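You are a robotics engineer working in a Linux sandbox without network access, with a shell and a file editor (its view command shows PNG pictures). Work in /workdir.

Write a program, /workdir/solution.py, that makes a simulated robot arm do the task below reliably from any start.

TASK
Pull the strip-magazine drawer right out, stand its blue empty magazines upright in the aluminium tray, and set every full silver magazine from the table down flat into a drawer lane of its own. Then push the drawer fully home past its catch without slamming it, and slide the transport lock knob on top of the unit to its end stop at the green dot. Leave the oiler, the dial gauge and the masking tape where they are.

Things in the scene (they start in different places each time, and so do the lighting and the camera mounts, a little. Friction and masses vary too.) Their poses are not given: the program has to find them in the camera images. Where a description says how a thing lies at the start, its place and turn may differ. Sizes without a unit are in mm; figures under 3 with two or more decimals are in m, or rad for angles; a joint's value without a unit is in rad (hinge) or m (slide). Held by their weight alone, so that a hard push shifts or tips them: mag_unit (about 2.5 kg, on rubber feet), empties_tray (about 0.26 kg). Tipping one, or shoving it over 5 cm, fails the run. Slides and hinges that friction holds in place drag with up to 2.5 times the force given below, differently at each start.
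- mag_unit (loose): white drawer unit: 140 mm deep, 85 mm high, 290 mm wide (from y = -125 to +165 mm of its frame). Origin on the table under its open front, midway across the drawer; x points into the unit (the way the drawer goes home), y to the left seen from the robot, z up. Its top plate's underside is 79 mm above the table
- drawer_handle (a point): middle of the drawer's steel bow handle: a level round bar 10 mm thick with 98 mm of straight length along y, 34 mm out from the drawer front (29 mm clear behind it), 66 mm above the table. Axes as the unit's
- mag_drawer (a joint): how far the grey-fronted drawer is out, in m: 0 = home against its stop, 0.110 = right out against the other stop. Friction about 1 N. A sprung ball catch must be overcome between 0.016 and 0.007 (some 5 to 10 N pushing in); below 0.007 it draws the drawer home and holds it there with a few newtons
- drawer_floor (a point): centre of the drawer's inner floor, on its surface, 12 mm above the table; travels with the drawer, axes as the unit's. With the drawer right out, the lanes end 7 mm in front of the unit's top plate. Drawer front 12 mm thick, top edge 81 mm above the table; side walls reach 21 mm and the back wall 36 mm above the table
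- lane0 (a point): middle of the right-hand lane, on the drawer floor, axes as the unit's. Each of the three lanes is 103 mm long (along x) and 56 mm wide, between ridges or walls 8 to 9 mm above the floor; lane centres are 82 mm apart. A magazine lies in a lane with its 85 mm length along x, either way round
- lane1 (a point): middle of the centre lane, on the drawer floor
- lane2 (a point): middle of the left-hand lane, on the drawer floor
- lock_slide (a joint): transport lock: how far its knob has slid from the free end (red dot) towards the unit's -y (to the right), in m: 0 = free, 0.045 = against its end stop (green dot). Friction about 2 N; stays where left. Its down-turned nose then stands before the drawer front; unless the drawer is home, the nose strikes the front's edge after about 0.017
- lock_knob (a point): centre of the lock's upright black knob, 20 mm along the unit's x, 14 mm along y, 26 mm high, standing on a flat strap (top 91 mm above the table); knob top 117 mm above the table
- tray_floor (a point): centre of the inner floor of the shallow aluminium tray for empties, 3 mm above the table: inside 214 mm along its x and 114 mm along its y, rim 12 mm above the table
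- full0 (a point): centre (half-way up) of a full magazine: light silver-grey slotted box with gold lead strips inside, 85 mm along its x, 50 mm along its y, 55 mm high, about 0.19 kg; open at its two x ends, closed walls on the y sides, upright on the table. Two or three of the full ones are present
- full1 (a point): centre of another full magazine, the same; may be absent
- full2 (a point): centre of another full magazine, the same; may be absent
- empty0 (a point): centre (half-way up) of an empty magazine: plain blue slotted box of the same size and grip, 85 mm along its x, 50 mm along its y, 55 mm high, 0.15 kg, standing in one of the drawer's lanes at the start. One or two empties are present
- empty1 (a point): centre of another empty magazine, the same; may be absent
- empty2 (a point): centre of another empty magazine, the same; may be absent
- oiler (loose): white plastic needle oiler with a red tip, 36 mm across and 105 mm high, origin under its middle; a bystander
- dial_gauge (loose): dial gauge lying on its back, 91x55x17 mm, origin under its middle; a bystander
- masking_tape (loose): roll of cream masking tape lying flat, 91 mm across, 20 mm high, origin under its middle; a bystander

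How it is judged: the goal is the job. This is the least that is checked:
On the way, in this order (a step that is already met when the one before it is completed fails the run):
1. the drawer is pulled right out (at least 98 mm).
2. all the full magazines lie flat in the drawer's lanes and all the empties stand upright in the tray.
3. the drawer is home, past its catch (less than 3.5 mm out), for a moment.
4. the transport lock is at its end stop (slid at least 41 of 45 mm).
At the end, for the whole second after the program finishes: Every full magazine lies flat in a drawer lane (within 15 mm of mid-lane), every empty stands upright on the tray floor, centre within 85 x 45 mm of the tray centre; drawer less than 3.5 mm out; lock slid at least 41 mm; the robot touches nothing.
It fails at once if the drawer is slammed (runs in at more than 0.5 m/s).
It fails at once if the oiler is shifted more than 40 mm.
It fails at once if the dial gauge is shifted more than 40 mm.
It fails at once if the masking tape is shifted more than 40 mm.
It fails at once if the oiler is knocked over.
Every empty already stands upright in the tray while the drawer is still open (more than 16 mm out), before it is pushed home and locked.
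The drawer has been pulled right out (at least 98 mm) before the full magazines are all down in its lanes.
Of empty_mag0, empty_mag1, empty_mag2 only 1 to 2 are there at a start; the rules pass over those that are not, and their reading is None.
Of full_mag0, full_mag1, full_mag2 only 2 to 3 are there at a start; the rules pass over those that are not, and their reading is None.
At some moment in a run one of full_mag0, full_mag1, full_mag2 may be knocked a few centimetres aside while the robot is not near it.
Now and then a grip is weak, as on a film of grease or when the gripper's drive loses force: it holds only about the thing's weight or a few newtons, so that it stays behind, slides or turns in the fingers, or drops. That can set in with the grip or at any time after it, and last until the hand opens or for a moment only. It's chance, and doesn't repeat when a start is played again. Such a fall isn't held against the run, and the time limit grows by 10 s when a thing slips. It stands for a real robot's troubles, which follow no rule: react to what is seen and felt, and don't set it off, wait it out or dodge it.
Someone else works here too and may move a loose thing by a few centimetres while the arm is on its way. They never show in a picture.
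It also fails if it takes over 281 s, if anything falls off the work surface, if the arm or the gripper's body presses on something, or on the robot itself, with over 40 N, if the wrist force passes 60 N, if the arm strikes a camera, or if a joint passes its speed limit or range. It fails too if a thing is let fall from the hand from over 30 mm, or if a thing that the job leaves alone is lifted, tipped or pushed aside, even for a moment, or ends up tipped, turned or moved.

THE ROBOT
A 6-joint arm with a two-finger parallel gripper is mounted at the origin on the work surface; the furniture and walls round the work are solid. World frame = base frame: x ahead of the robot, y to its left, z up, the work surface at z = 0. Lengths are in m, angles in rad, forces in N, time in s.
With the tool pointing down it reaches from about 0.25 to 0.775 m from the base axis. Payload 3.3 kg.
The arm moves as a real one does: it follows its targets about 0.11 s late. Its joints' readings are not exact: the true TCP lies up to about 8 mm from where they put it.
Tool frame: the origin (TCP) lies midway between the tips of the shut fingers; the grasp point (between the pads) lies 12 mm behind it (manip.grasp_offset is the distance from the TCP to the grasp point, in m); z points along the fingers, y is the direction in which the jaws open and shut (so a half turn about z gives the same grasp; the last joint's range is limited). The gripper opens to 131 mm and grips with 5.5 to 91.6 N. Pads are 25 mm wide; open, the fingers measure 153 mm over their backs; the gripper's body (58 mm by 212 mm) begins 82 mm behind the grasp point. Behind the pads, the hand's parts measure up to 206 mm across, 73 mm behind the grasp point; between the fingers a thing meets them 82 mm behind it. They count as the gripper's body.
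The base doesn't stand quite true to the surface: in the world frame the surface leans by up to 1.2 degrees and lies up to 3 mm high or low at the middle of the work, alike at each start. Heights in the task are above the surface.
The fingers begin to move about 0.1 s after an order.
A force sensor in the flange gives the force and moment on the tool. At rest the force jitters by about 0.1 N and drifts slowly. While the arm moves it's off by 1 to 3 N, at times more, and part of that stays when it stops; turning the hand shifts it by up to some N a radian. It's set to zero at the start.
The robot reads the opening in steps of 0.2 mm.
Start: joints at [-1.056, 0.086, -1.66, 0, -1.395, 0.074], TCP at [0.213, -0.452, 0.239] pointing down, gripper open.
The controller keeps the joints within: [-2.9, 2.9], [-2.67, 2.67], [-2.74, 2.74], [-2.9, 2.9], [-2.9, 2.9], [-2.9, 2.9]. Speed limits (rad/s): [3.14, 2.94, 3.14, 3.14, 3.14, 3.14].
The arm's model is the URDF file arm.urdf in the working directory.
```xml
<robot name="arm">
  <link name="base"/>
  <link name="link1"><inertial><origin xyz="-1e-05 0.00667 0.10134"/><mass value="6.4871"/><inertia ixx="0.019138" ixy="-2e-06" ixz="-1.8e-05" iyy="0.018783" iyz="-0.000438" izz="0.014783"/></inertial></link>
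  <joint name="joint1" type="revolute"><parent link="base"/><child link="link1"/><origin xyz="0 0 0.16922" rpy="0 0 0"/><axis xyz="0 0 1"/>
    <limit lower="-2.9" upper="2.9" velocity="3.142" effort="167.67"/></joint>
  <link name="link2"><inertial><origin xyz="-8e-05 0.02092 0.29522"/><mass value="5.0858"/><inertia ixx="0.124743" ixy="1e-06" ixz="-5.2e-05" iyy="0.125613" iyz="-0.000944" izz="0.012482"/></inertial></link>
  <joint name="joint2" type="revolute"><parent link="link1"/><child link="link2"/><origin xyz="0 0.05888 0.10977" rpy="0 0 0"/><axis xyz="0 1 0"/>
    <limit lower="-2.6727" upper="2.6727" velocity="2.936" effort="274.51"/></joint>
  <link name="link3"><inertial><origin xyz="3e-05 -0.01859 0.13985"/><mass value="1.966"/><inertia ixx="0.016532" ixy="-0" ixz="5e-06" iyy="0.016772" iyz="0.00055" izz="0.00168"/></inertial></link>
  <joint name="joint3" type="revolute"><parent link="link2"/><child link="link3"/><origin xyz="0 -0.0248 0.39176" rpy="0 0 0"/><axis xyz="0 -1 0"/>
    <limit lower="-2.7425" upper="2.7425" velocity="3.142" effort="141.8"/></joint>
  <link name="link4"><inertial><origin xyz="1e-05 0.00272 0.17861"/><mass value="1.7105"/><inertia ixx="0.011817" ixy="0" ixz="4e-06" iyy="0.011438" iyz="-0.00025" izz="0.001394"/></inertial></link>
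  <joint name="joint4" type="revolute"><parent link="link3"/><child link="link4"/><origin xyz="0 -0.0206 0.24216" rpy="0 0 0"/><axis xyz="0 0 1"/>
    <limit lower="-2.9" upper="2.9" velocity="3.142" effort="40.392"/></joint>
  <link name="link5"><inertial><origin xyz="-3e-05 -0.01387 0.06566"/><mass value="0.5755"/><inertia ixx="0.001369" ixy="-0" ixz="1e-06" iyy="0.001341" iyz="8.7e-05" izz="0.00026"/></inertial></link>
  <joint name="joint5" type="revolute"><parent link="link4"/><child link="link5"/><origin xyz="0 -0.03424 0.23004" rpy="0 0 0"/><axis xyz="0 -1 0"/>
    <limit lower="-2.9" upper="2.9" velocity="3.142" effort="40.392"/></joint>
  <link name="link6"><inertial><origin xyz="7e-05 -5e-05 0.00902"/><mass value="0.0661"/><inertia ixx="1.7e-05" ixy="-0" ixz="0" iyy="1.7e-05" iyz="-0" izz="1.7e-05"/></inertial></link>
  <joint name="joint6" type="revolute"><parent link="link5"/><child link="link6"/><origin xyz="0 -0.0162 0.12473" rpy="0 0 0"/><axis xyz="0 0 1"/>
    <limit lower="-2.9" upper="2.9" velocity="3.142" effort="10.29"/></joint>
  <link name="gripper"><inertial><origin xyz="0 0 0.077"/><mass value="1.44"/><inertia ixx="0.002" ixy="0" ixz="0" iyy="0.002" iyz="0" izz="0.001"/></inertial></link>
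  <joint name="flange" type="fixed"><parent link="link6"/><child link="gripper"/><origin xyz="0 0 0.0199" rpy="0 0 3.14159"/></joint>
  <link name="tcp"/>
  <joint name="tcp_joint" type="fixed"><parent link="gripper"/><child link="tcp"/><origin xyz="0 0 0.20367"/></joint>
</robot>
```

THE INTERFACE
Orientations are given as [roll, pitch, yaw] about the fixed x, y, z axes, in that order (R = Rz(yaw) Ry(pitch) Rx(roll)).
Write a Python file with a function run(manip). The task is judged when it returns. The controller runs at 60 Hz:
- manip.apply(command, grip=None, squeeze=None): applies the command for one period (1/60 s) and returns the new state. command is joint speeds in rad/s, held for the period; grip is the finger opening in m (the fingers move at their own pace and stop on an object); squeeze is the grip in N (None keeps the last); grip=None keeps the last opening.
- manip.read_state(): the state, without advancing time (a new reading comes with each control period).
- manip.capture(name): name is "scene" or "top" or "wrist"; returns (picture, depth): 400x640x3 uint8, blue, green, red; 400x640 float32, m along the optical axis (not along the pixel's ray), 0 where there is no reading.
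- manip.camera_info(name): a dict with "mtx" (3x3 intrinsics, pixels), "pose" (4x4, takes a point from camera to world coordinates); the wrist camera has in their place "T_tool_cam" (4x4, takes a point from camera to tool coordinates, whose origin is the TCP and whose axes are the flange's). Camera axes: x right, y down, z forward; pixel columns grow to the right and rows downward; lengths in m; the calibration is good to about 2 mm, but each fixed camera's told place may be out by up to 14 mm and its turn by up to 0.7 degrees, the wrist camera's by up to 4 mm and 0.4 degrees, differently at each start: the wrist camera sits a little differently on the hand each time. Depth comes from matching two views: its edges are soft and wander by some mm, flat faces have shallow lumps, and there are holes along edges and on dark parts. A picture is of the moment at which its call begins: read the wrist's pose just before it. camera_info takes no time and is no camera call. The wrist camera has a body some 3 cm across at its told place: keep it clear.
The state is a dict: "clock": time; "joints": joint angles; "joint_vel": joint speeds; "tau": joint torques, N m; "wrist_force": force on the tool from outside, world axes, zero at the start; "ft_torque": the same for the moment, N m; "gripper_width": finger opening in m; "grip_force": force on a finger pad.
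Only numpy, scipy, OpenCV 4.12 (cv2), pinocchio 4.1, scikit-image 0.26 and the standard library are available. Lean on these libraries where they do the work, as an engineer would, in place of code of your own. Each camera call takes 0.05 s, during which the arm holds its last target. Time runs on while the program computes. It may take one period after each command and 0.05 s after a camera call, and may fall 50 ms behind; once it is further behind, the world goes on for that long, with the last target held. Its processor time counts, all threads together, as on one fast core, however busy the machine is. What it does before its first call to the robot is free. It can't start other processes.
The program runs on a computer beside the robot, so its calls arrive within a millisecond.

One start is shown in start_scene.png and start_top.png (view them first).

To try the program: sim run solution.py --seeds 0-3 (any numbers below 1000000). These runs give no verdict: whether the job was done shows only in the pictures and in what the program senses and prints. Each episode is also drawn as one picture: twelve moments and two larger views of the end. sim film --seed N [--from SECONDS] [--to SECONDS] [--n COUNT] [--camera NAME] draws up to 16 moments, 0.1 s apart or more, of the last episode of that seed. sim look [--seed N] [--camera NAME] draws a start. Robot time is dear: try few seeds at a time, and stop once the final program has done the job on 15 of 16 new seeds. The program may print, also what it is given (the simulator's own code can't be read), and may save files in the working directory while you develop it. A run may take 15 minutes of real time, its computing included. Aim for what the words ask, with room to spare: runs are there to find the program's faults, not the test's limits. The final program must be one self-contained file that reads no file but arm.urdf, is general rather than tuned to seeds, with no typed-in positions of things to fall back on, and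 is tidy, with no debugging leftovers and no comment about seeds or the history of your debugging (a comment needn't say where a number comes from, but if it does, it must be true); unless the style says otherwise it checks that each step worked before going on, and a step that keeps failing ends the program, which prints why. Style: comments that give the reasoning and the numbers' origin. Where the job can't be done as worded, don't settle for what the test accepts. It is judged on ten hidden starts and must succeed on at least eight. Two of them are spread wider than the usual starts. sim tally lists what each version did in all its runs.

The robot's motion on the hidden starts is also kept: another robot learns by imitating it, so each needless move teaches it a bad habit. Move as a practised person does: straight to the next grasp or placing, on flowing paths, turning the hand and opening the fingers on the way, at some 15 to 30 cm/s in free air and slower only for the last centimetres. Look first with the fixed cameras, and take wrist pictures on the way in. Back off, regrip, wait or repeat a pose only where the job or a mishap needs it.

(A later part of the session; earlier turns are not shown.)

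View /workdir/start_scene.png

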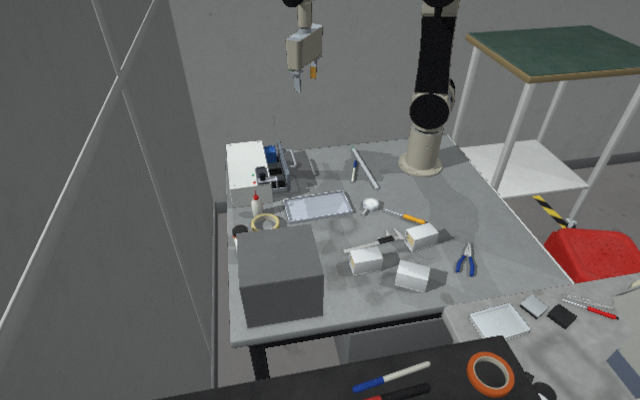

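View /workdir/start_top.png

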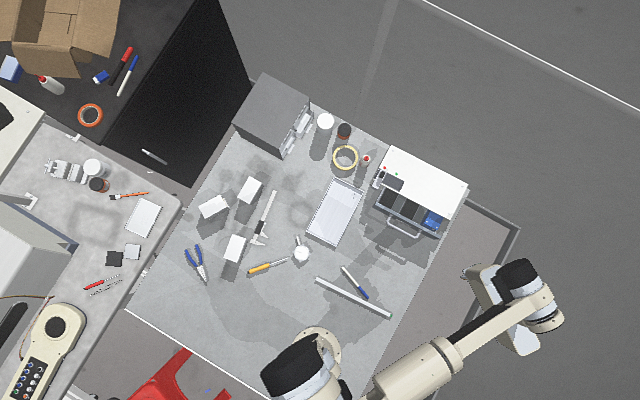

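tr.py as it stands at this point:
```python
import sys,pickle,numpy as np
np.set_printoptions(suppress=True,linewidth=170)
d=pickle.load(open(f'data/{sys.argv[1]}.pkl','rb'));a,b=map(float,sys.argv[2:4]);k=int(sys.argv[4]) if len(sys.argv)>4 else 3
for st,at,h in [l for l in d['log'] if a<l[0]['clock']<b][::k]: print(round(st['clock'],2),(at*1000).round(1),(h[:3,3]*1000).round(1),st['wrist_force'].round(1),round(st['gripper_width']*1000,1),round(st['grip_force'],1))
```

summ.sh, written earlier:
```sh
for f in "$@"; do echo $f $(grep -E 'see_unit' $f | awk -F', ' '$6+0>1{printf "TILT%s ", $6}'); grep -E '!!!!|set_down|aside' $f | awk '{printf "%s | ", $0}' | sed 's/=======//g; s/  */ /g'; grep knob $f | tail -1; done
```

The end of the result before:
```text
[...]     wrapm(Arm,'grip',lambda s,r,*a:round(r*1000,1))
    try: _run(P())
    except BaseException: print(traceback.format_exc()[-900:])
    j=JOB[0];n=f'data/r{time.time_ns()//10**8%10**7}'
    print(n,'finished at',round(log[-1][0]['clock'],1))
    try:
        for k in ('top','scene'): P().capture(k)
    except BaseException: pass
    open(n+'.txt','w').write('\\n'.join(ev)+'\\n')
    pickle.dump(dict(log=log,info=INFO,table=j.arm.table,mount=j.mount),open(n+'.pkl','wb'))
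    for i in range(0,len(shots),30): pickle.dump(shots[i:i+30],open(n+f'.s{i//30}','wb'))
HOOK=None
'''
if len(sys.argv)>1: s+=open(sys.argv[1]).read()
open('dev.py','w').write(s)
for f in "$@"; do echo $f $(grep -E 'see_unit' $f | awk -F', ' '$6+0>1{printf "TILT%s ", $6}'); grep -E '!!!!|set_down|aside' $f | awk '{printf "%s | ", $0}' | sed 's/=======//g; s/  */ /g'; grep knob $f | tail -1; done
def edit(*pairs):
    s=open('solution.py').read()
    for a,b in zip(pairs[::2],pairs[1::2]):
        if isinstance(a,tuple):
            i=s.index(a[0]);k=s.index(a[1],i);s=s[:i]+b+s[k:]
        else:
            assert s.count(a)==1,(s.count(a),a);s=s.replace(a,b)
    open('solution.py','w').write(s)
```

```bash
cd /workdir && cat > hook1.py <<'E'
_H=dict(n=0,last=None,t=0,done=0)
def HOOK(job,grip,squeeze):
    import os
    if not hasattr(job,'load'): return grip,squeeze
    if job.load is not _H['last']:
        _H['last']=job.load;_H['t']=0
        if job.load: _H['n']+=1
    if job.load:
        _H['t']+=1
        if _H['n']==2 and 70<_H['t']<90: return 0.058,squeeze
    return grip,squeeze
E
rm -f data/r*; python3 mkdev.py hook1.py; sim run dev.py --seeds 14; sh summ.sh data/r*.txt; tail -40 data/r*.txt | cut -c1-250
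```

```text
seed 14: ran (51.41 s, 0.53 s of it while the program computed)
  peaks (forces smoothed over 0.04 s; joint_speed as a share of its limit): {'wrist_N': 18.15, 'joint_speed': 0.59}
  printed:
    16.7 s: the magazine slipped out of the fingers
    17.3 s: the lost magazine is not in sight
    Done: magazines exchanged, drawer home and locked.
    data/r2331232 finished at 49.9
seed 14 drawn, picture: /workdir/pics/film_34_14.png
1 run
data/r2331232.txt
 10.33- 11.68 set_down [0.4, 0.2, 1.0] | 15.02- 16.72 put_in_lane !!!! the magazine slipped out of the fingers | 16.72- 17.38 recover !!!! the lost magazine is not in sight | 23.02- 24.55 set_down [0.4, 0.0, -1.0] | 29.98- 31.30 set_down [0.3, 0.3, 1.2] | 38.48- 39.97 set_down [0.4, 0.2, -0.5] |  49.92- 49.92 aim_at_knob [0.02592582 0.10450784]
 32.88- 32.88 plan_grasp (np.float64(-0.39), [0.0, 0.0, -5.0, -3141.6, -0.0, 0.0], np.float64(0.07), np.float64(0.0078))
 33.37- 33.47 look (22, [562.9, 361.9, 116.3, -451.2, -3.2], '')
 33.47- 33.47 see_magazines [(0, [561.1, 360.2, 22.9, 2746.1, -2.0, 8.4])]
 33.47- 33.47 plan_grasp (np.float64(-0.37), [0.0, 0.0, -5.0, -3141.6, -0.0, 0.0], np.float64(0.07), np.float64(0.0088))
 33.60- 33.70 look (23, [560.9, 361.0, 75.0, -432.6, 0.5], '')
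 33.70- 33.70 see_magazines [(0, [560.3, 359.5, 23.0, 2783.6, -3.1, 9.7])]
 33.70- 33.70 plan_grasp (np.float64(-0.36), [0.0, 0.0, -5.0, -3141.6, -0.0, 0.0], np.float64(0.07), np.float64(0.011))
 34.58- 34.87 grip 50.2
 31.30- 34.87 pick =======
 37.72- 37.82 look (24, [427.3, -219.2, 143.3, -456.1, -3.5], [0.4, 0.0, 5.2, 0.0, 3.1, 0.0])
 37.82- 37.82 see_unit (True, [464.7, -315.1, 4.0, -469.9, 0.0], 109.7)
 38.07- 38.17 look (25, [412.3, -287.2, 139.3, -472.1, -5.5], [0.4, 0.0, 5.2, 0.0, 2.5, 0.0])
 38.17- 38.17 see_unit (True, [464.4, -315.1, 4.5, -470.3, 0.0], 109.7)
 38.48- 39.75 feel (True, [412.6, -288.5, 38.6, -470.5])
 39.75- 39.97 grip 63.3
 38.48- 39.97 set_down [0.4, 0.2, -0.5]
 34.87- 39.97 put_in_lane =======
 40.70- 40.80 look (27, [408.3, -286.6, 126.3, -378.7, -4.7], '')
 40.80- 40.80 see_unit (True, [464.3, -315.0, 4.6, -469.2, 0.0], 109.7)
 41.47- 41.57 look (28, [352.1, -258.3, 142.0, 659.5, -2.1], '')
 41.57- 41.57 see_unit (True, [463.2, -313.1, 3.9, -463.0, 0.0], 107.1)
 41.95- 42.05 look (29, [328.5, -245.9, 133.3, 1101.5, 0.3], '')
 42.05- 42.05 see_unit (True, [461.5, -312.2, 3.8, -468.0, 0.0], 107.0)
 42.77- 43.05 grip 9.4
 43.05- 45.25 feel (True, [422.9, -294.7, 58.8, 1103.2])
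 45.25- 45.50 grip 27.7
 39.97- 45.50 close_drawer =======
 46.42- 46.52 look (30, [498.8, -236.7, 152.1, 1101.5, -1.4], '')
 46.52- 46.52 see_unit (True, [464.2, -315.9, 3.0, -469.0, 0.0], 0.0)
 46.52- 46.52 aim_at_knob [0.02498985 0.14437826]
 46.73- 46.83 look (31, [551.3, -198.8, 148.5, 1104.5, -2.5], '')
 46.83- 46.83 see_unit (False, [464.2, -315.9, 3.0, -469.0, 0.0], 0.0)
 46.83- 46.83 aim_at_knob [0.02637175 0.14394585]
 47.45- 47.73 grip 19.8
 47.73- 48.97 feel (True, [534.8, -234.6, 102.7, 1102.1])
 48.97- 49.22 grip 37.8
 49.87- 49.92 look (32, [535.8, -235.6, 160.0, 1100.9, -0.3], '')
 49.92- 49.92 see_unit (True, [464.0, -316.3, 3.1, -466.3, 0.0], 0.0)
 49.92- 49.92 aim_at_knob [0.02592582 0.10450784]
 45.50- 49.92 lock =======
```

View /workdir/pics/film_34_14.png

```bash
cd /workdir && head -70 data/r*.txt | cut -c1-250; cat shots.py
```

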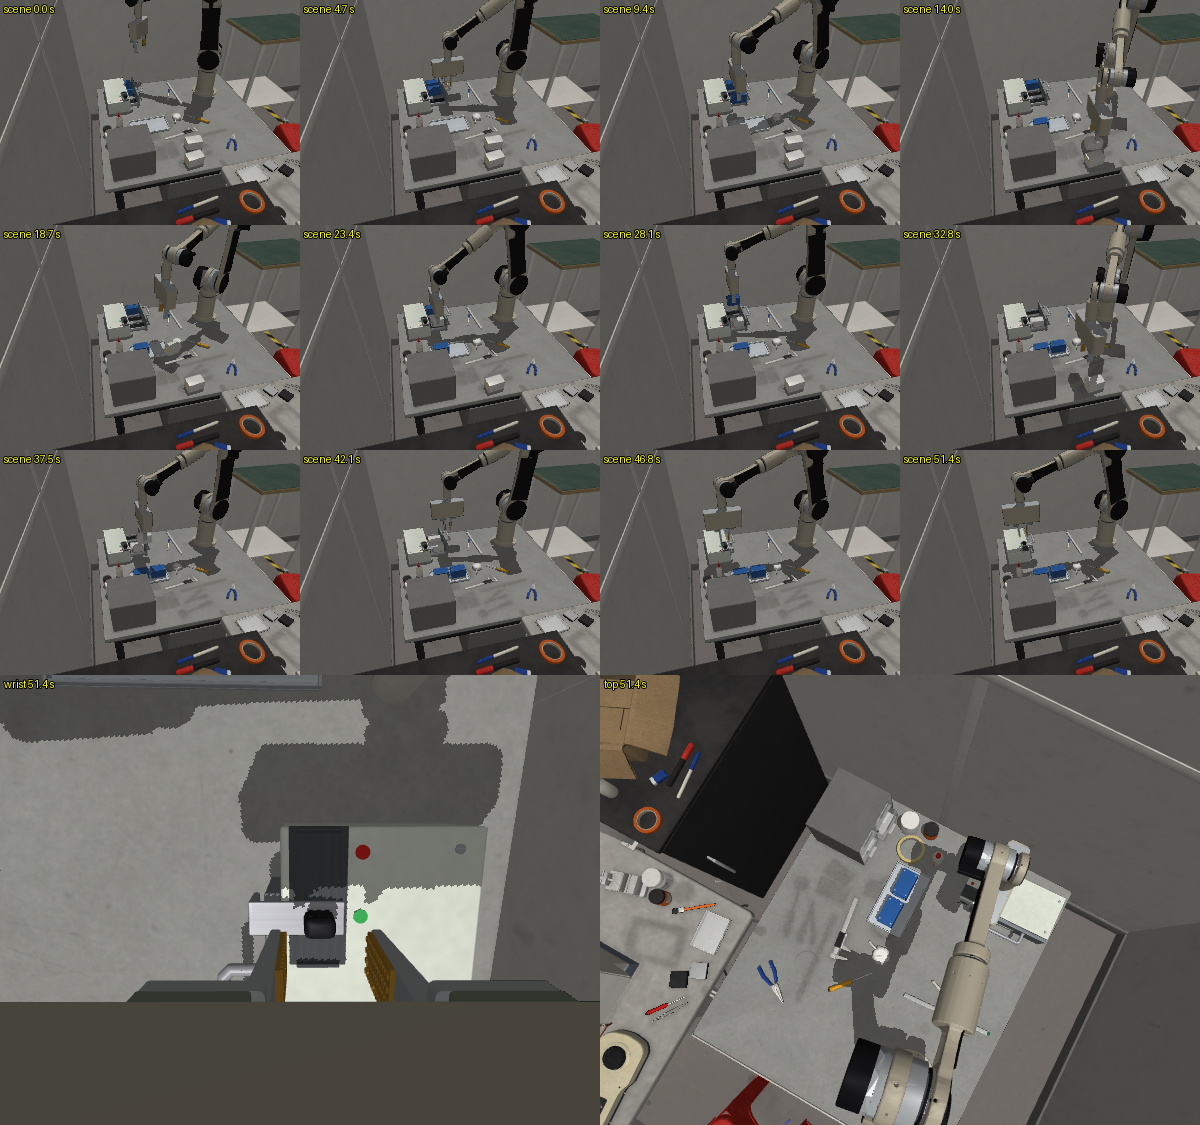

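```text
  1.52-  1.62 look (3, [340.9, -285.1, 205.9, -1868.0, 2.7], '')
  1.62-  1.62 see_unit (True, [463.8, -313.8, 5.1, -462.6, 0.0], 55.7)
  2.17-  2.27 look (4, [375.9, -270.5, 159.5, -2034.6, -0.7], '')
  2.27-  2.27 see_unit (True, [463.4, -314.2, 5.2, -464.0, 0.0], 55.1)
  2.97-  3.25 grip 9.4
  3.25-  4.40 feel (True, [325.0, -244.2, 59.7, -2034.8])
  4.40-  4.65 grip 27.7
  0.53-  4.65 open_drawer =======
  4.65-  4.65 plan_grasp (np.float64(0.0), [0.0, 0.0, -5.0, 0.0, -0.0, 0.0], np.float64(0.07), np.float64(0.011))
  4.65-  4.65 plan_grasp (np.float64(0.0), [0.0, 0.0, -5.0, 0.0, -0.0, 0.0], np.float64(0.07), np.float64(0.011))
  4.65-  4.65 plan_grasp (np.float64(0.0), [0.0, 0.0, -5.0, 0.0, -0.0, 0.0], np.float64(0.07), np.float64(0.011))
  6.05-  6.15 look (5, [386.1, -278.9, 142.7, -909.5, -7.2], '')
  6.15-  6.15 see_unit (True, [464.6, -314.6, 4.4, -471.4, 0.0], 109.7)
  6.15-  6.15 see_magazines [(1, [377.4, -361.9, 44.3, -477.5, -4.1, -6.4]), (1, [413.9, -290.5, 43.6, -489.1, -4.6, -7.2])]
  6.15-  6.20 plan_grasp (np.float64(-0.39), [0.0, 0.0, -5.0, 0.0, -0.0, 0.0], np.float64(0.07), np.float64(0.0088))
  6.63-  6.73 look (6, [415.8, -293.8, 127.8, -495.4, -15.1], '')
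  6.73-  6.73 see_unit (True, [464.3, -315.3, 4.6, -468.9, 0.0], 109.7)
  6.73-  6.73 see_magazines [(1, [413.9, -290.4, 43.6, -473.7, -3.3, -6.2])]
  6.73-  6.73 plan_grasp (np.float64(-0.4), [0.0, 0.0, -5.0, 0.0, -0.0, 0.0], np.float64(0.07), np.float64(0.0099))
  7.48-  7.77 grip 49.9
  4.65-  7.77 pick =======
  9.48-  9.58 look (7, [555.6, -66.8, 142.8, -459.5, -7.1], [-0.5, 0.0, 5.1, 0.0, 3.7, 0.0])
  9.58-  9.58 see_magazines []
  9.58-  9.58 see_tray (True, [545.9, 15.8, 0.2, -493.0])
  9.97- 10.07 look (8, [594.0, -8.3, 127.5, -490.2, -11.7], [-0.6, 0.0, 5.0, 0.0, 3.1, 0.0])
 10.07- 10.07 see_magazines []
 10.07- 10.07 see_tray (True, [546.4, 14.9, -0.6, -493.0])
 10.33- 11.47 feel (True, [592.3, -9.5, 26.0, -492.9])
 11.47- 11.68 grip 63.2
 10.33- 11.68 set_down [0.4, 0.2, 1.0]
  7.77- 11.68 put_in_tray =======
 11.68- 11.68 plan_grasp (np.float64(0.04), [0.0, 0.0, -5.0, -3141.6, -0.0, 0.0], np.float64(0.07), np.float64(0.0302))
 11.68- 11.68 plan_grasp (np.float64(0.05), [0.0, 0.0, -5.0, -3141.6, -0.0, 0.0], np.float64(0.07), np.float64(0.0225))
 11.68- 11.68 plan_grasp (np.float64(0.05), [0.0, 0.0, -5.0, -3141.6, -0.0, 0.0], np.float64(0.07), np.float64(0.0225))
 13.15- 13.25 look (9, [509.4, 221.3, 142.7, -581.8, -3.9], '')
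 13.25- 13.25 see_magazines []
 13.68- 13.78 look (10, [486.1, 291.9, 121.9, -602.5, -3.1], '')
 13.78- 13.78 see_magazines [(0, [481.6, 290.2, 24.2, 2593.7, 0.3, 8.5]), (0, [559.4, 360.0, 23.2, 2738.6, -2.5, 9.8])]
 13.78- 13.78 plan_grasp (np.float64(-0.37), [0.0, 0.0, -5.0, -3141.6, -0.0, 0.0], np.float64(0.07), np.float64(0.0233))
 14.73- 15.02 grip 49.9
 11.68- 15.02 pick =======
 15.02- 16.72 put_in_lane !!!! the magazine slipped out of the fingers
 17.33- 17.38 look (11, [460.5, -44.4, 150.2, -492.9, -1.4], '')
 17.38- 17.38 see_unit (False, [464.3, -315.3, 4.6, -468.9, 0.0], 109.7)
 17.38- 17.38 see_magazines [(1, [591.4, -4.7, 31.0, -489.9, 0.4, -8.2])]
 16.72- 17.38 recover !!!! the lost magazine is not in sight
 18.28- 18.33 look (12, [426.7, -27.2, 202.9, -497.0, -5.4], '')
 18.33- 18.33 see_unit (False, [464.3, -315.3, 4.6, -468.9, 0.0], 109.7)
 18.33- 18.33 see_magazines [(1, [592.4, -4.4, 30.8, -448.6, 1.6, -9.0])]
 17.38- 18.33 recover =======
 18.33- 18.33 plan_grasp (np.float64(0.03), [0.0, 0.0, -5.0, -3141.6, -0.0, 0.0], np.float64(0.07), np.float64(0.01))
 18.33- 18.33 plan_grasp (np.float64(0.15), [0.0, 0.0, -5.0, -3141.6, -0.0, 0.0], np.float64(0.07), 0.05)
 18.33- 18.33 plan_grasp (np.float64(0.15), [0.0, 0.0, -5.0, -3141.6, -0.0, 0.0], np.float64(0.07), 0.05)
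 18.88- 18.98 look (13, [437.5, 63.1, 185.9, -253.4, -103.3], '')
 18.98- 18.98 see_magazines [(0, [455.7, 115.8, 35.6, 3107.1, 173.3, 91.7])]
 18.98- 18.98 plan_grasp (np.float64(-0.23), [0.0, 0.0, -5.0, -3141.6, -0.0, 0.0], np.float64(0.07), 0.05)
 19.52- 19.62 look (14, [447.7, 121.2, 126.1, -33.6, -173.1], '')
 19.62- 19.62 see_magazines [(0, [456.5, 115.7, 35.3, 3108.5, 174.9, 96.3]), (1, [591.4, -4.4, 29.4, -504.4, 4.0, -15.9])]
 19.62- 19.62 plan_grasp (np.float64(-0.23), [0.0, 0.0, -5.0, -3141.6, -0.0, 0.0], np.float64(0.07), 0.05)
 20.37- 20.65 grip 50.6
 18.33- 20.65 pick =======
 22.27- 22.37 look (15, [450.9, -152.7, 141.9, -383.5, -39.8], [0.3, 0.0, 5.2, 0.0, 2.7, 0.0])
 22.37- 22.37 see_unit (True, [464.9, -315.2, 3.3, -469.3, 0.0], 109.7)
 22.60- 22.70 look (16, [449.0, -215.2, 137.7, -468.1, -5.7], [0.3, 0.0, 5.2, 0.0, 2.6, 0.0])
 22.70- 22.70 see_unit (True, [464.7, -315.7, 3.9, -469.3, 0.0], 109.7)
 23.02- 24.33 feel (True, [450.0, -216.3, 37.4, -469.2])
 24.33- 24.55 grip 63.7
 23.02- 24.55 set_down [0.4, 0.0, -1.0]
 20.65- 24.55 put_in_lane =======
 24.55- 24.55 plan_grasp (np.float64(0.0), [0.0, 0.0, -5.0, 0.0, -0.0, 0.0], np.float64(0.07), np.float64(0.0407))
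from replay import *
d,_=load(sys.argv[1]);o=[]
for i in sys.argv[2:]:
    im,dep=d['shots'][int(i)][2]
    h=cv2.applyColorMap(np.clip((dep-.12)/.25*255,0,255).astype(np.uint8),cv2.COLORMAP_TURBO);h[dep==0]=0
    im=im.copy();cv2.putText(im,i,(5,20),0,.7,(0,0,255),2);o.append(np.hstack([im,h])[:320])
cv2.imwrite('pics/s.png',np.vstack(o))
```

```bash
cd /workdir && cat > hook2.py <<'E'
_H=dict(last=None,t=0,seen={},rng=None)
def HOOK(job,grip,squeeze):
    if not hasattr(job,'load'): return grip,squeeze
    if _H['rng'] is None: _H['rng']=np.random.default_rng(int(abs(job.scene.unit[0,3])*1e6))
    if job.load is not _H['last']:
        _H['last']=job.load;_H['t']=0;_H['at']=None
        if job.load and job.load not in _H['seen']:
            _H['seen'][job.load]=1;_H['at']=int(_H['rng'].uniform(25,125 if job.load.empty else 165))
    if job.load and _H['at']:
        _H['t']+=1
        if _H['t']==_H['at']: print('inject',round(job.arm.state['clock'],1),'empty' if job.load.empty else 'full',np.round(job.arm.hand()[:3,3]*1000))
        if _H['at']<=_H['t']<_H['at']+7: return 0.054,squeeze
    return grip,squeeze
E
rm -f data/r*; python3 mkdev.py hook2.py; sim run dev.py --seeds 15-17; sh summ.sh data/r*.txt
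```

```text
seed 15: stopped at 14.80 s: the force at the wrist passed 60 N (14.8 s, 0.31 s of it while the program computed)
  peaks (forces smoothed over 0.04 s; joint_speed as a share of its limit): {'wrist_N': 65.62, 'joint_speed': 0.54}
  printed:
    inject 8.3 empty [ 469. -239.   80.]
    8.7 s: the magazine slipped out of the fingers
    9.3 s: the lost magazine is not in sight
    inject 14.4 empty [577. -19. 101.]
    14.7 s: the magazine slipped out of the fingers
    e "/workdir/dev.py", line 1446, in work
        step(*arguments)
        ~~~~^^^^^^^^^^^^
      File "/workdir/dev.py", line 1486, in w
        try: r=o(s,*a,**k)
               ~^^^^^^^^^^
      File "/workdir/dev.py", line 1283, in recover
        arm.until(arm.slowing)
        ~~~~~~~~~^^^^^^^^^^^^^
      File "/workdir/dev.py", line 705, in until
        self.pause(0.6)
        ~~~~~~~~~~^^^^^
      File "/workdir/dev.py", line 710, in pause
        self.tick()
        ~~~~~~~~~^^
      File "/workdir/dev.py", line 691, in tick
        self.state = self.manip.apply(speeds, grip=self.opening, squeeze=SQUEEZE)
                     ~~~~~~~~~~~~~~~~^^^^^^^^^^^^^^^^^^^^^^^^^^^^^^^^^^^^^^^^^^^^
      File "/workdir/dev.py", line 1472, in apply
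        st=manip.apply(c,grip=grip,squeeze=squeeze);log.append((st,JOB[0].arm.at,JOB[0].arm.hand() ));return st
    Over: ended
    
    data/r2332224 finished at 14.8
    Exception ignored in: <_io.TextIOWrapper mode='rw' encoding='UTF-8'>
    Traceback (most recent call last):
    BrokenPipeError: [Errno 32] Broken pipe
seed 16: stopped at 0.15 s: the program stopped with an error, or used up its computing time (0.15 s)
  peaks (forces smoothed over 0.04 s; joint_speed as a share of its limit): {'wrist_N': 0.02, 'joint_speed': 0.0}
  printed:
    Traceback (most recent call last):
      File "/workdir/dev.py", line 1504, in run
        print(n,'finished at',round(log[-1][0]['clock'],1))
                                    ~~~^^^^
    IndexError: list index out of range
    Stopped: no full magazine is in sight.
seed 17: ran (94.0 s, 0.28 s of it while the program computed)
  peaks (forces smoothed over 0.04 s; joint_speed as a share of its limit): {'wrist_N': 14.25, 'joint_speed': 0.8}; upsets: ['full_mag1 knocked at 41.4 s']
  printed:
    inject 9.1 empty [486. -97. 142.]
    9.5 s: the magazine slipped out of the fingers
    13.0 s: the fingers shut to 55 mm on the magazine
    inject 33.0 full [540.  58. 142.]
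    33.3 s: the magazine slipped out of the fingers
    inject 38.1 full [519. 277. 139.]
    38.4 s: the magazine slipped out of the fingers
    39.0 s: the lost magazine is not in sight
    inject 53.9 full [413.   2. 142.]
    54.2 s: the magazine slipped out of the fingers
    54.8 s: the lost magazine is not in sight
    55.8 s: the lost magazine is not in sight
    73.9 s: the goal is not in the wrist camera's sight
    Done: magazines exchanged, drawer home and locked.
    data/r2333960 finished at 92.4
seed 15 drawn, picture: /workdir/pics/film_37_15.png
seed 17 drawn, picture: /workdir/pics/film_37_17.png
3 run
data/r2332224.txt
 7.86- 8.66 put_in_tray !!!! the magazine slipped out of the fingers | 8.66- 9.31 recover !!!! the lost magazine is not in sight | 14.59- 14.68 feel !!!! the magazine slipped out of the fingers | 14.59- 14.68 set_down !!!! the magazine slipped out of the fingers | 12.49- 14.68 put_in_tray !!!! the magazine slipped out of the fingers | data/r2333960.txt
 7.58- 9.47 put_in_tray !!!! the magazine slipped out of the fingers | 10.19- 12.99 pick !!!! the fingers shut to 55 mm on the magazine | 17.21- 21.41 put_aside | 27.23- 28.61 set_down [0.3, 0.3, 0.7] | 31.54- 33.31 put_in_lane !!!! the magazine slipped out of the fingers | 37.21- 38.41 put_in_lane !!!! the magazine slipped out of the fingers | 38.41- 39.08 recover !!!! the lost magazine is not in sight | 45.23- 46.69 set_down [0.4, 0.1, -0.4] | 51.74- 54.19 put_in_lane !!!! the magazine slipped out of the fingers | 54.19- 54.86 recover !!!! the lost magazine is not in sight | 54.86- 55.81 recover !!!! the lost magazine is not in sight | 62.01- 63.49 set_down [0.5, 0.0, -0.5] | 66.69- 72.78 put_aside | 72.78- 73.96 pick !!!! the goal is not in the wrist camera's sight | 81.19- 82.31 set_down [2.1, -0.3, -0.5] |  92.47- 92.47 aim_at_knob [0.02618494 0.10467864]
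```

```bash
cd /workdir && sim look --seed 16 --camera top; ls *.py; cat off1.py; cat replay.py; ls data | head -30; cat grab.py 2>/dev/null
```

```bash
cd /workdir && python3 tr.py r2332224 14.0 14.8 2; cut -c1-220 data/r2333960.txt | grep -v plan_grasp | sed -n 14,150p
```

```text
picture: /workdir/pics/look_1.png
cap.py
dev.py
e1.py
e2.py
e3.py
e4.py
e5.py
e6.py
e7.py
e8.py
ed.py
explore.py
hook1.py
hook2.py
mkdev.py
off1.py
off2.py
pk.py
replay.py
shots.py
solution.py
t1.py
t2.py
t3.py
t4.py
t5.py
t6.py
tr.py
v3.py
v4.py
view.py
view2.py
import numpy as np, pickle, time, cv2, solution as S
np.set_printoptions(precision=4,suppress=True,linewidth=150)
class M:
    grasp_offset=.0115
    def __init__(s,d): s.d=d
    def capture(s,n): return s.d[n]
    def camera_info(s,n): return s.d[n+'_info']
    def read_state(s): return s.d['state']
model=S.pin.buildModelFromUrdf('arm.urdf')
for s in range(8):
    d=pickle.load(open(f'data/d{s}.pkl','rb'));t=time.time()
    j=S.Job(M(d),model);c=j.scene;print(s,round(time.time()-t,2),S.coords(c.unit)[:4],round(c.out,4),S.coords(c.tray)[:4],len(c.clutter),j.mount[:3,3])
    c.move_drawer(c.unit,.11)
    for m in c.magazines:
        t=time.time();g=j.plan_grasp(m);print('    ',m.empty,S.coords(m.pose)[:4],round(g[0],2),S.coords(g[1]),g[2],round(time.time()-t,3))
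    t=time.time();print(c.spare_spots(m)[:2].ravel(),time.time()-t)
    if s==0: j0=j
d=pickle.load(open('data/ex.pkl','rb'));j=j0;c=j.scene
for tag,st,T,shot in d['shots']:
    hand=np.linalg.inv(j.arm.table)@T@S.FLIP;t=time.time()
    v=S.View(*shot,j.mtx['wrist'],hand@j.mount,2);u=S.refine_unit(v,c.unit,.05,False)
    print(tag,None if u is None else (S.coords(u)[:5],S.find_front(v,u),S.find_bar(v,u,.05),S.find_knob(v,u)),round(time.time()-t,3))
import numpy as np, pickle, cv2, solution as S, sys, time, glob
np.set_printoptions(precision=1,suppress=True,linewidth=190)
model=S.pin.buildModelFromUrdf('arm.urdf');data=model.createData()
def load(n):
    d=pickle.load(open(f'data/{n}.pkl','rb'));d['shots']=sum((pickle.load(open(f,'rb')) for f in sorted(glob.glob(f'data/{n}.s*'))),[])
    def view(i):
        st,shot=d['shots'][i][1:]
        S.pin.framesForwardKinematics(model,data,st['joints']);h=np.linalg.inv(d['table'])@data.oMf[model.getFrameId('tcp')].homogeneous@S.FLIP
        return S.View(*shot,d['info']['wrist']['mtx'],h@d['mount'],2),h
    return d,view
def c(T): return None if T is None else S.coords(T)*1000
d0.pkl
d1.pkl
d2.pkl
d3.pkl
d4.pkl
d5.pkl
d6.pkl
d7.pkl
ex.pkl
r2332224.pkl
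r2332224.s0
r2332224.txt
r2333960.pkl
r2333960.s0
r2333960.s1
r2333960.s2
r2333960.txt
with_mat.py
```

```text
14.01 [ 577.5  -18.8  129.3 -441.3   -2.1    0. ] [579.5 -19.9 140.7] [-1.7  1.1 -1. ] 50.2 19.8
14.04 [ 577.5  -18.8  124.7 -441.3   -2.1    0. ] [578.7 -19.  139.3] [-2.   1.  -0.2] 50.2 19.8
14.07 [ 577.5  -18.8  119.7 -441.3   -2.1    0. ] [578.6 -18.6 137.3] [-1.9  0.7  0.5] 50.2 19.8
14.11 [ 577.5  -18.8  112.3 -441.3   -2.1    0. ] [578.8 -18.6 134.6] [-1.8  0.   0.6] 50.2 19.8
14.19 [ 577.5  -18.8  106.1 -441.4   -2.1    0. ] [579.  -18.8 130.9] [-0.9 -0.1 -1.4] 50.2 19.8
14.22 [ 577.6  -18.8  101.9 -444.5   -2.1    0. ] [578.5 -18.9 117.7] [-1.7 -0.  -1.5] 50.2 19.8
14.26 [ 577.8  -18.8  100.3 -449.7   -2.2    0. ] [577.5 -18.9 112.8] [-1.9 -0.2 -1.7] 50.2 19.8
14.29 [ 578.   -18.7   99.5 -456.8   -2.3    0. ] [577.  -18.9 108.5] [-1.2  0.2 -2.1] 50.2 19.8
14.32 [ 578.3  -18.7   99.2 -464.4   -2.4    0. ] [576.8 -18.9 104.8] [-0.9 -0.1 -2.6] 50.2 19.8
14.36 [ 578.5  -18.6   98.7 -470.6   -2.5    0. ] [576.8 -18.9 102. ] [-0.9  0.3 -2.2] 50.2 19.8
14.39 [ 578.6  -18.6   97.7 -474.5   -2.5    0. ] [576.9 -19.  100.2] [-1.   0.6 -2.3] 50.2 19.8
14.43 [ 578.6  -18.6   95.7 -476.    -2.6    0. ] [577.2 -19.   99.1] [-1.3  0.3 -1. ] 50.2 19.8
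14.46 [ 578.7  -18.6   92.9 -476.2   -2.6    0. ] [577.7 -19.   98.5] [-1.9  0.1 -0.6] 50.2 19.8
14.49 [ 578.7  -18.6   89.1 -476.2   -2.6    0. ] [578.4 -19.1  97.9] [-1.5  0.3  1.5] 52.1 0.0
14.53 [ 578.7  -18.6   84.5 -476.2   -2.6    0. ] [579.3 -19.1  97.1] [-1.6  0.3  2. ] 53.1 0.0
14.56 [ 578.7  -18.6   79.2 -476.2   -2.6    0. ] [580.1 -19.1  95.5] [-1.7 -0.1  1.9] 53.6 0.0
14.59 [ 578.7  -18.6   73.5 -476.2   -2.6    0. ] [580.7 -19.1  92.8] [-1.4  0.1  1.7] 52.9 0.0
14.62 [ 578.7  -18.6   67.8 -476.2   -2.6    0. ] [581.  -19.   89.1] [-1.4  0.5  1.5] 48.7 0.0
14.66 [ 578.7  -18.6   62.4 -476.2   -2.6    0. ] [580.9 -18.9  84.2] [-0.9 -0.2  1.3] 42.8 0.0
14.69 [ 578.7  -18.6   57.6 -476.2   -2.6    0. ] [580.6 -18.9  78.6] [-1.7  0.1  1.2] 36.0 0.0
14.72 [ 578.7  -18.6   53.6 -476.2   -2.6    0. ] [580.  -18.8  72.6] [-0.9 -0.5  0.8] 28.6 0.0
14.76 [ 578.7  -18.6   50.9 -476.2   -2.6    0. ] [579.4 -18.7  66.6] [-1.3 -1.  -0.4] 21.0 0.0
14.79 [ 578.7  -18.6   49.8 -476.2   -2.6    0. ] [578.7 -18.7  60.9] [-16.8   7.8 112.1] 17.6 54.4
  6.39-  6.39 see_magazines [(1, [420.4, -292.1, 45.1, -516.1, -1.2, 0.6])]
  7.29-  7.58 grip 50.1
  4.39-  7.58 pick =======
  9.14-  9.24 look (7, [494.1, -75.2, 142.3, -462.2, -5.2], [-0.0, 0.0, 5.0, 0.0, 2.5, 0.0])
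  9.24-  9.24 see_magazines []
  9.24-  9.24 see_tray (True, [507.1, -1.1, 5.9, -439.6])
  7.58-  9.47 put_in_tray !!!! the magazine slipped out of the fingers
 10.14- 10.19 look (8, [507.5, -1.3, 150.0, -440.8, -1.0], '')
 10.19- 10.19 see_unit (False, [475.1, -324.1, 5.7, -521.2, 0.0], 109.5)
 10.19- 10.19 see_magazines [(0, [589.0, 251.6, 33.6, 2348.3, -0.9, 0.7])]
  9.47- 10.19 recover =======
 11.04- 11.14 look (9, [508.4, 24.6, 152.5, -1300.0, 90.0], '')
 11.14- 11.14 see_magazines [(1, [510.3, 43.6, 38.4, 1317.3, -152.1, -25.4])]
 11.66- 11.76 look (10, [510.4, 38.4, 130.8, -1816.6, 152.8], '')
 11.76- 11.76 see_magazines [(1, [508.7, 43.3, 38.3, 1318.8, -151.7, -27.2])]
 12.51- 12.78 grip 54.9
 12.78- 12.99 grip 67.5
 10.19- 12.99 pick !!!! the fingers shut to 55 mm on the magazine
 14.93- 15.03 look (11, [477.3, 47.3, 201.1, -858.8, -498.9], '')
 15.03- 15.03 see_magazines [(1, [505.5, 44.0, 39.2, 1277.2, -145.9, -1592.7])]
 15.79- 15.89 look (12, [462.2, 53.5, 135.3, -458.9, -805.0], '')
 15.89- 15.89 see_magazines [(1, [504.2, 42.8, 38.2, 1292.9, -142.6, -1596.2])]
 16.93- 17.21 grip 84.5
 12.99- 17.21 pick =======
 19.19- 19.29 look (13, [516.8, 118.7, 180.4, -1094.6, 398.4], [-0.0, 0.0, 5.0, 1570.8, -0.0, -785.4])
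 19.86- 19.96 look (14, [519.6, 143.4, 140.4, -1301.9, 783.1], [-0.0, 0.0, 5.0, 1570.8, -0.0, -785.4])
 20.16- 21.16 feel (True, [519.3, 143.4, 39.3, -1307.1])
 21.16- 21.41 grip 102.3
 17.21- 21.41 put_aside =======
 23.16- 23.26 look (15, [521.3, 141.5, 182.9, -318.0, 290.0], '')
 23.26- 23.26 see_magazines [(0, [527.0, 316.2, 34.1, 2430.1, -3.7, -1.4]), (0, [592.4, 252.5, 33.8, 2246.7, 1.7, -0.7]), (1, [517.8, 145.2, 37.4, 293.4, -54.8, 79.5])]
 23.99- 24.09 look (16, [519.0, 143.5, 137.2, 299.6, -64.0], '')
 24.09- 24.09 see_magazines [(0, [525.4, 315.7, 33.4, 2423.6, 1.3, 0.7]), (0, [590.3, 252.3, 33.4, 2317.1, 0.9, 1.3]), (1, [515.6, 144.0, 37.3, 298.2, -55.8, 68.3]), (0, [425.7, 392.6, 33.3, 2820.2, 1.1, -1.1])]
 24.94- 25.23 grip 50.2
 21.41- 25.23 pick =======
 26.23- 26.32 look (17, [512.4, 56.9, 142.2, -168.4, -25.6], [-0.4, 0.0, 5.0, 0.0, 4.2, 0.0])
 26.32- 26.32 see_magazines [(0, [590.1, 251.8, 33.4, 2278.9, 2.7, 0.4]), (0, [524.3, 315.7, 33.5, 2441.2, -0.3, -0.7])]
 26.32- 26.32 see_tray (True, [507.5, -1.9, 5.4, -439.6])
 26.68- 26.77 look (18, [510.4, 0.7, 128.9, -435.7, -10.4], [-0.2, 0.0, 4.9, 0.0, 2.4, 0.0])
 26.77- 26.77 see_magazines []
 26.77- 26.77 see_tray (True, [506.8, 1.3, 5.3, -474.5])
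 27.23- 28.39 feel (True, [507.5, 1.3, 31.7, -474.4])
 28.39- 28.61 grip 63.3
 27.23- 28.61 set_down [0.3, 0.3, 0.7]
 25.23- 28.61 put_in_tray =======
 29.89- 29.99 look (19, [570.4, 187.3, 143.4, -765.3, -9.1], '')
 29.99- 29.99 see_magazines [(1, [508.5, 2.4, 36.5, -525.2, 3.4, 1.0])]
 30.41- 30.51 look (20, [592.3, 252.5, 122.3, -861.5, -6.2], '')
 30.51- 30.51 see_magazines [(0, [591.1, 252.0, 33.4, 2267.0, -4.2, 2.5])]
 31.26- 31.54 grip 50.2
 28.61- 31.54 pick =======
 31.54- 33.31 put_in_lane !!!! the magazine slipped out of the fingers
 33.92- 33.98 look (21, [498.8, -104.2, 151.5, -610.9, -3.0], '')
 33.98- 33.98 see_unit (True, [475.6, -324.3, 6.7, -522.8, 0.0], 109.5)
 33.98- 33.98 see_magazines []
 33.31- 33.98 recover =======
 35.46- 35.56 look (22, [519.3, 243.0, 151.3, -686.1, -3.8], '')
 35.56- 35.56 see_magazines []
 36.01- 36.11 look (23, [526.2, 315.8, 125.5, -700.2, -2.8], '')
 36.11- 36.11 see_magazines [(0, [526.1, 316.1, 33.3, 2431.4, -3.5, 3.3])]
 36.92- 37.21 grip 50.1
 33.98- 37.21 pick =======
 37.21- 38.41 put_in_lane !!!! the magazine slipped out of the fingers
 39.02- 39.08 look (24, [474.7, 113.6, 151.2, -639.2, -0.9], '')
 39.08- 39.08 see_unit (False, [475.6, -324.3, 6.7, -522.8, 0.0], 109.5)
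 39.08- 39.08 see_magazines [(0, [526.9, 0.9, 76.1, -384.8, -1568.7, 2843.3])]
 38.41- 39.08 recover !!!! the lost magazine is not in sight
 39.98- 40.02 look (25, [441.7, 136.7, 201.3, -636.6, -2.0], '')
 40.02- 40.02 see_unit (False, [475.6, -324.3, 6.7, -522.8, 0.0], 109.5)
 40.02- 40.02 see_magazines []
 39.08- 40.02 recover =======
 40.38- 40.48 look (26, [458.1, 165.4, 196.2, -725.3, -11.2], '')
 40.48- 40.48 see_magazines [(0, [487.2, 215.7, 36.0, 2410.9, 21.9, 68.2])]
 41.04- 41.14 look (27, [488.5, 219.4, 129.2, -730.1, -22.1], '')
 41.14- 41.14 see_magazines [(0, [489.3, 214.8, 36.0, 2349.3, 25.5, 72.6])]
 41.27- 41.38 look (28, [488.0, 219.5, 89.0, -748.5, -22.5], '')
 41.38- 41.38 see_magazines [(0, [489.1, 215.4, 36.0, 2343.0, 26.6, 72.8])]
 42.12- 42.41 grip 49.9
 40.02- 42.41 pick =======
 44.46- 44.56 look (29, [450.2, -158.8, 142.5, -561.2, -6.9], [0.9, 0.0, 4.9, 0.0, 1.3, 0.0])
 44.56- 44.56 see_unit (False, [475.6, -324.3, 6.7, -522.8, 0.0], 109.5)
 44.79- 44.89 look (30, [465.1, -223.9, 139.3, -526.7, -3.9], [0.9, 0.0, 4.9, 0.0, 1.8, 0.0])
 44.89- 44.89 see_unit (True, [475.0, -325.1, 5.6, -519.7, 0.0], 109.5)
 45.23- 46.48 feel (True, [465.1, -224.8, 40.0, -519.7])
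 46.48- 46.69 grip 63.2
 45.23- 46.69 set_down [0.4, 0.1, -0.4]
 42.41- 46.69 put_in_lane =======
 49.27- 49.38 look (31, [433.6, 318.2, 143.2, -348.7, -8.2], '')
 49.38- 49.38 see_magazines []
 49.81- 49.91 look (32, [428.8, 392.9, 121.9, -323.3, -5.7], '')
 49.91- 49.91 see_magazines [(0, [394.9, 393.5, 33.2, 2695.3, -2.4, 4.0])]
 50.46- 50.56 look (33, [395.8, 393.5, 114.5, -446.1, 1.4], '')
 50.56- 50.56 see_magazines [(0, [395.8, 393.4, 33.0, 2648.7, -3.3, 4.3])]
 51.46- 51.74 grip 50.2
 46.69- 51.74 pick =======
 51.74- 54.19 put_in_lane !!!! the magazine slipped out of the fingers
 54.81- 54.86 look (34, [419.4, -165.6, 150.7, -515.1, -2.0], '')
 54.86- 54.86 see_unit (True, [474.1, -324.5, 5.4, -519.4, 0.0], 109.5)
 54.86- 54.86 see_magazines [(0, [466.0, -224.8, 44.7, -500.1, -0.3, 0.6])]
 54.19- 54.86 recover !!!! the lost magazine is not in sight
 55.76- 55.81 look (35, [385.8, -147.9, 202.2, -515.9, -4.5], '')
 55.81- 55.81 see_unit (False, [474.1, -324.5, 5.4, -519.4, 0.0], 109.5)
 55.81- 55.81 see_magazines [(0, [466.4, -223.7, 44.6, -501.9, -0.4, 1.0]), (1, [507.9, -0.8, 36.6, -498.5, 2.9, -3.2])]
 54.86- 55.81 recover !!!! the lost magazine is not in sight
 56.71- 56.76 look (36, [350.6, -127.2, 251.9, -514.1, -4.4], '')
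 56.76- 56.76 see_unit (False, [474.1, -324.5, 5.4, -519.4, 0.0], 109.5)
 56.76- 56.76 see_magazines [(0, [466.7, -223.9, 44.5, -559.5, 1.8, 1.0])]
 55.81- 56.76 recover =======
 56.91- 57.01 look (37, [351.4, -124.5, 251.4, -515.3, -3.1], '')
 57.01- 57.01 see_magazines [(0, [380.9, -72.3, 33.5, 2673.4, 1.8, -3.6])]
 58.76- 58.86 look (38, [381.1, -72.3, 87.3, -469.0, -2.5], '')
 58.86- 58.86 see_magazines [(0, [380.4, -72.6, 33.5, 2635.1, -1.5, 0.8]), (1, [507.8, -1.5, 36.3, -547.2, 2.2, -0.4])]
 59.73- 60.01 grip 49.9
 56.76- 60.01 pick =======
 61.24- 61.34 look (39, [409.5, -226.0, 141.5, -514.1, -5.0], [0.9, 0.0, 5.1, 0.0, 1.2, 0.0])
 61.34- 61.34 see_unit (True, [475.3, -322.5, 5.6, -520.3, 0.0], 109.5)
 61.59- 61.69 look (40, [422.3, -292.5, 137.3, -521.7, -1.2], [0.8, 0.0, 5.1, 0.0, 0.9, 0.0])
 61.69- 61.69 see_unit (True, [475.3, -324.1, 5.7, -520.4, 0.0], 109.5)
 62.01- 63.27 feel (True, [424.7, -294.9, 39.8, -520.6])
 63.27- 63.49 grip 63.0
 62.01- 63.49 set_down [0.5, 0.0, -0.5]
 60.01- 63.49 put_in_lane =======
 64.99- 65.09 look (41, [504.7, -67.8, 148.4, -654.2, -4.9], '')
 65.09- 65.09 see_magazines [(0, [467.6, -224.1, 44.7, -551.6, 1.5, 1.2]), (0, [548.9, -18.0, 76.6, -135.0, -1566.6, 2616.4])]
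 65.44- 65.54 look (42, [548.9, -17.5, 146.0, -662.3, -1.9], '')
 65.54- 65.54 see_magazines [(0, [548.8, -18.2, 76.6, -264.7, -1566.5, 2748.0])]
 66.41- 66.69 grip 49.9
 63.49- 66.69 pick =======
 67.74- 67.84 look (43, [543.7, 89.6, 142.6, -24.2, -4.8], [0.0, 0.0, 5.0, -1570.8, 1570.8, -1570.8])
 68.12- 68.22 look (44, [542.5, 138.6, 135.4, 247.4, -7.0], [0.0, 0.0, 5.0, -1570.8, 1570.8, -1570.8])
 68.42- 72.53 feel (False, [540.4, 140.1, 24.4, 253.8])
 72.53- 72.78 grip 67.7
 66.69- 72.78 put_aside =======
 73.54- 73.64 look (45, [540.6, 137.7, 126.8, 250.2, -0.7], '')
 73.64- 73.64 see_magazines []
 73.86- 73.96 look (46, [542.7, 138.9, 134.8, 251.3, -7.2], '')
 73.96- 73.96 see_magazines []
```

View /workdir/pics/look_1.png

View /workdir/pics/film_37_17.png

```bash
cd /workdir && cat cap.py t5.py;  cut -c1-220 data/r2333960.txt | grep -v plan_grasp | sed -n 150,180p; python3 shots.py r2333960 9 16 24 42 45
```

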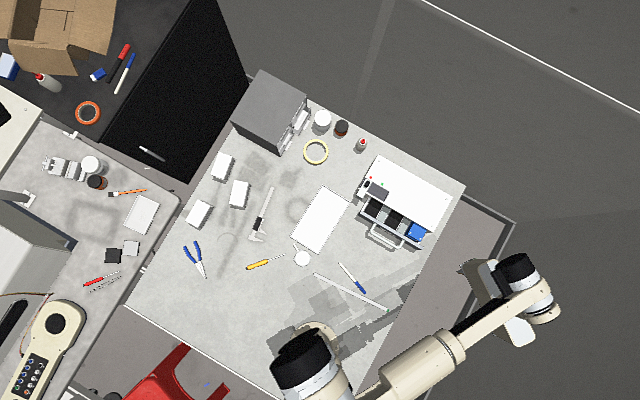

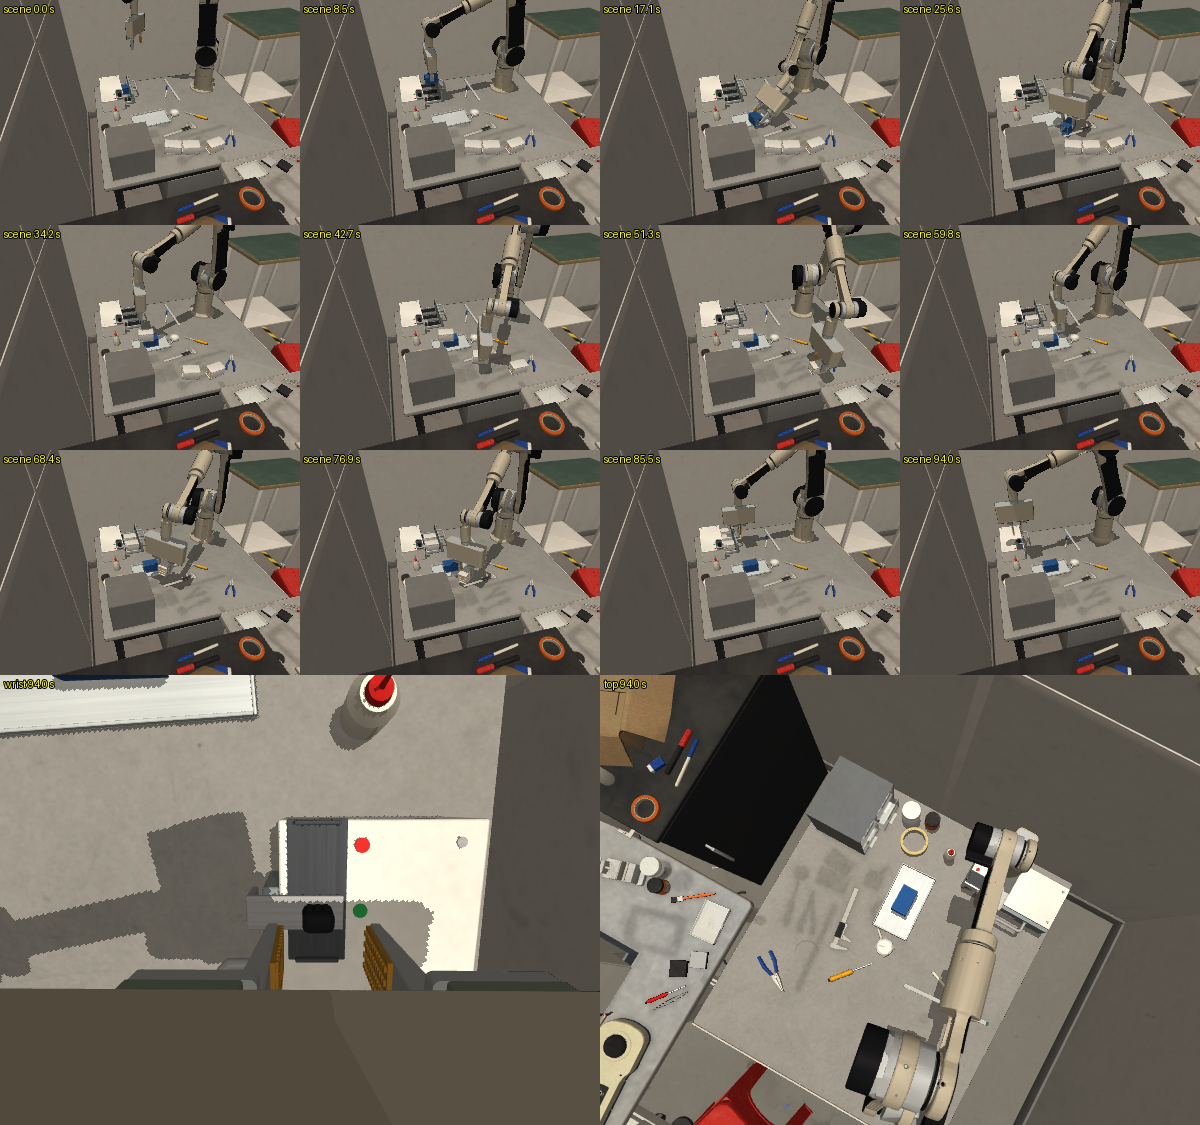

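```text
import numpy as np, pickle, os, time
def run(manip):
    d={'state':manip.read_state()}
    for n in ['scene','top','wrist']:
        d[n]=manip.capture(n); d[n+'_info']=manip.camera_info(n)
    d['top2']=manip.capture('top')
    k=len(os.listdir('data'))
    pickle.dump(d,open(f'data/s{time.time_ns()}.pkl','wb'))
from replay import *
class M:
    grasp_offset=.0115
    def __init__(s,d): s.d=d
    def capture(s,n): return next(x[2] for x in s.d['shots'] if x[0]==n)
    def camera_info(s,n): return s.d['info'][n]
    def read_state(s): return s.d['shots'][0][1]
for n in sys.argv[1:]:
    d,view=load(n);m=M(d);j=S.Job(m,model);v=S.View(*m.capture('top'),j.mtx['top'],j.top_camera)
    for f in S.find_faces(v,j.scene.unit,j.scene.outline):
        if S.inside(j.scene.outline,f.pose[:2,3])>-.01: print(c(f.pose),f.size*1000,f.falls.ravel().astype(int),f.blue,f.magazine_pose(2) is not None)
 73.96- 73.96 see_magazines []
 72.78- 73.96 pick !!!! the goal is not in the wrist camera's sight
 74.64- 74.69 look (47, [541.0, 140.3, 151.3, 253.8, -3.5], '')
 74.69- 74.69 see_unit (False, [475.3, -324.1, 5.7, -520.4, 0.0], 109.5)
 74.69- 74.69 see_magazines []
 73.96- 74.69 recover =======
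 74.69- 74.79 look (48, [540.8, 140.3, 151.3, 253.9, -3.0], '')
 74.79- 74.79 see_magazines [(0, [526.0, 135.2, 37.0, 271.8, -48.1, 68.3])]
 75.21- 75.31 look (49, [527.4, 133.6, 129.9, 274.6, -57.9], '')
 75.31- 75.31 see_magazines [(0, [525.3, 134.5, 36.9, 228.1, -44.8, 68.2])]
 76.19- 76.47 grip 50.1
 74.69- 76.47 pick =======
 78.76- 78.86 look (50, [405.0, -298.5, 142.1, -420.7, -12.7], [0.7, 0.0, 5.1, 0.0, 2.2, 0.0])
 78.86- 78.86 see_unit (True, [475.1, -323.4, 5.8, -522.0, 0.0], 109.5)
 79.11- 79.21 look (51, [385.1, -361.7, 138.1, -517.3, -3.2], [0.7, 0.0, 5.0, 0.0, 2.2, 0.0])
 79.21- 79.21 see_unit (True, [474.8, -323.8, 5.9, -520.1, 0.0], 109.5)
 79.53- 80.28 feel (False, [383.6, -366.2, 45.3, -519.6])
 80.28- 81.19 feel (False, [414.5, -384.1, 44.4, -520.1])
 81.19- 82.09 feel (True, [415.8, -384.8, 40.1, -519.8])
 82.09- 82.31 grip 63.2
 81.19- 82.31 set_down [2.1, -0.3, -0.5]
 76.47- 82.31 put_in_lane =======
 83.03- 83.12 look (53, [413.8, -379.7, 125.9, -429.1, -7.5], '')
 83.12- 83.12 see_unit (True, [474.9, -323.8, 5.9, -521.4, 0.0], 82.9)
 83.84- 83.94 look (54, [376.5, -290.7, 142.8, 679.3, -0.1], '')
 83.94- 83.94 see_unit (True, [474.4, -322.1, 6.1, -519.8, 0.0], 79.1)
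 84.29- 84.39 look (55, [368.9, -261.7, 134.2, 1046.5, -0.3], '')
 84.39- 84.39 see_unit (True, [468.6, -321.1, 6.3, -530.2, 0.0], 74.3)
 85.09- 85.38 grip 9.4
 85.38- 87.67 feel (True, [435.3, -301.3, 61.2, 1040.5])
 87.67- 87.92 grip 27.7
```

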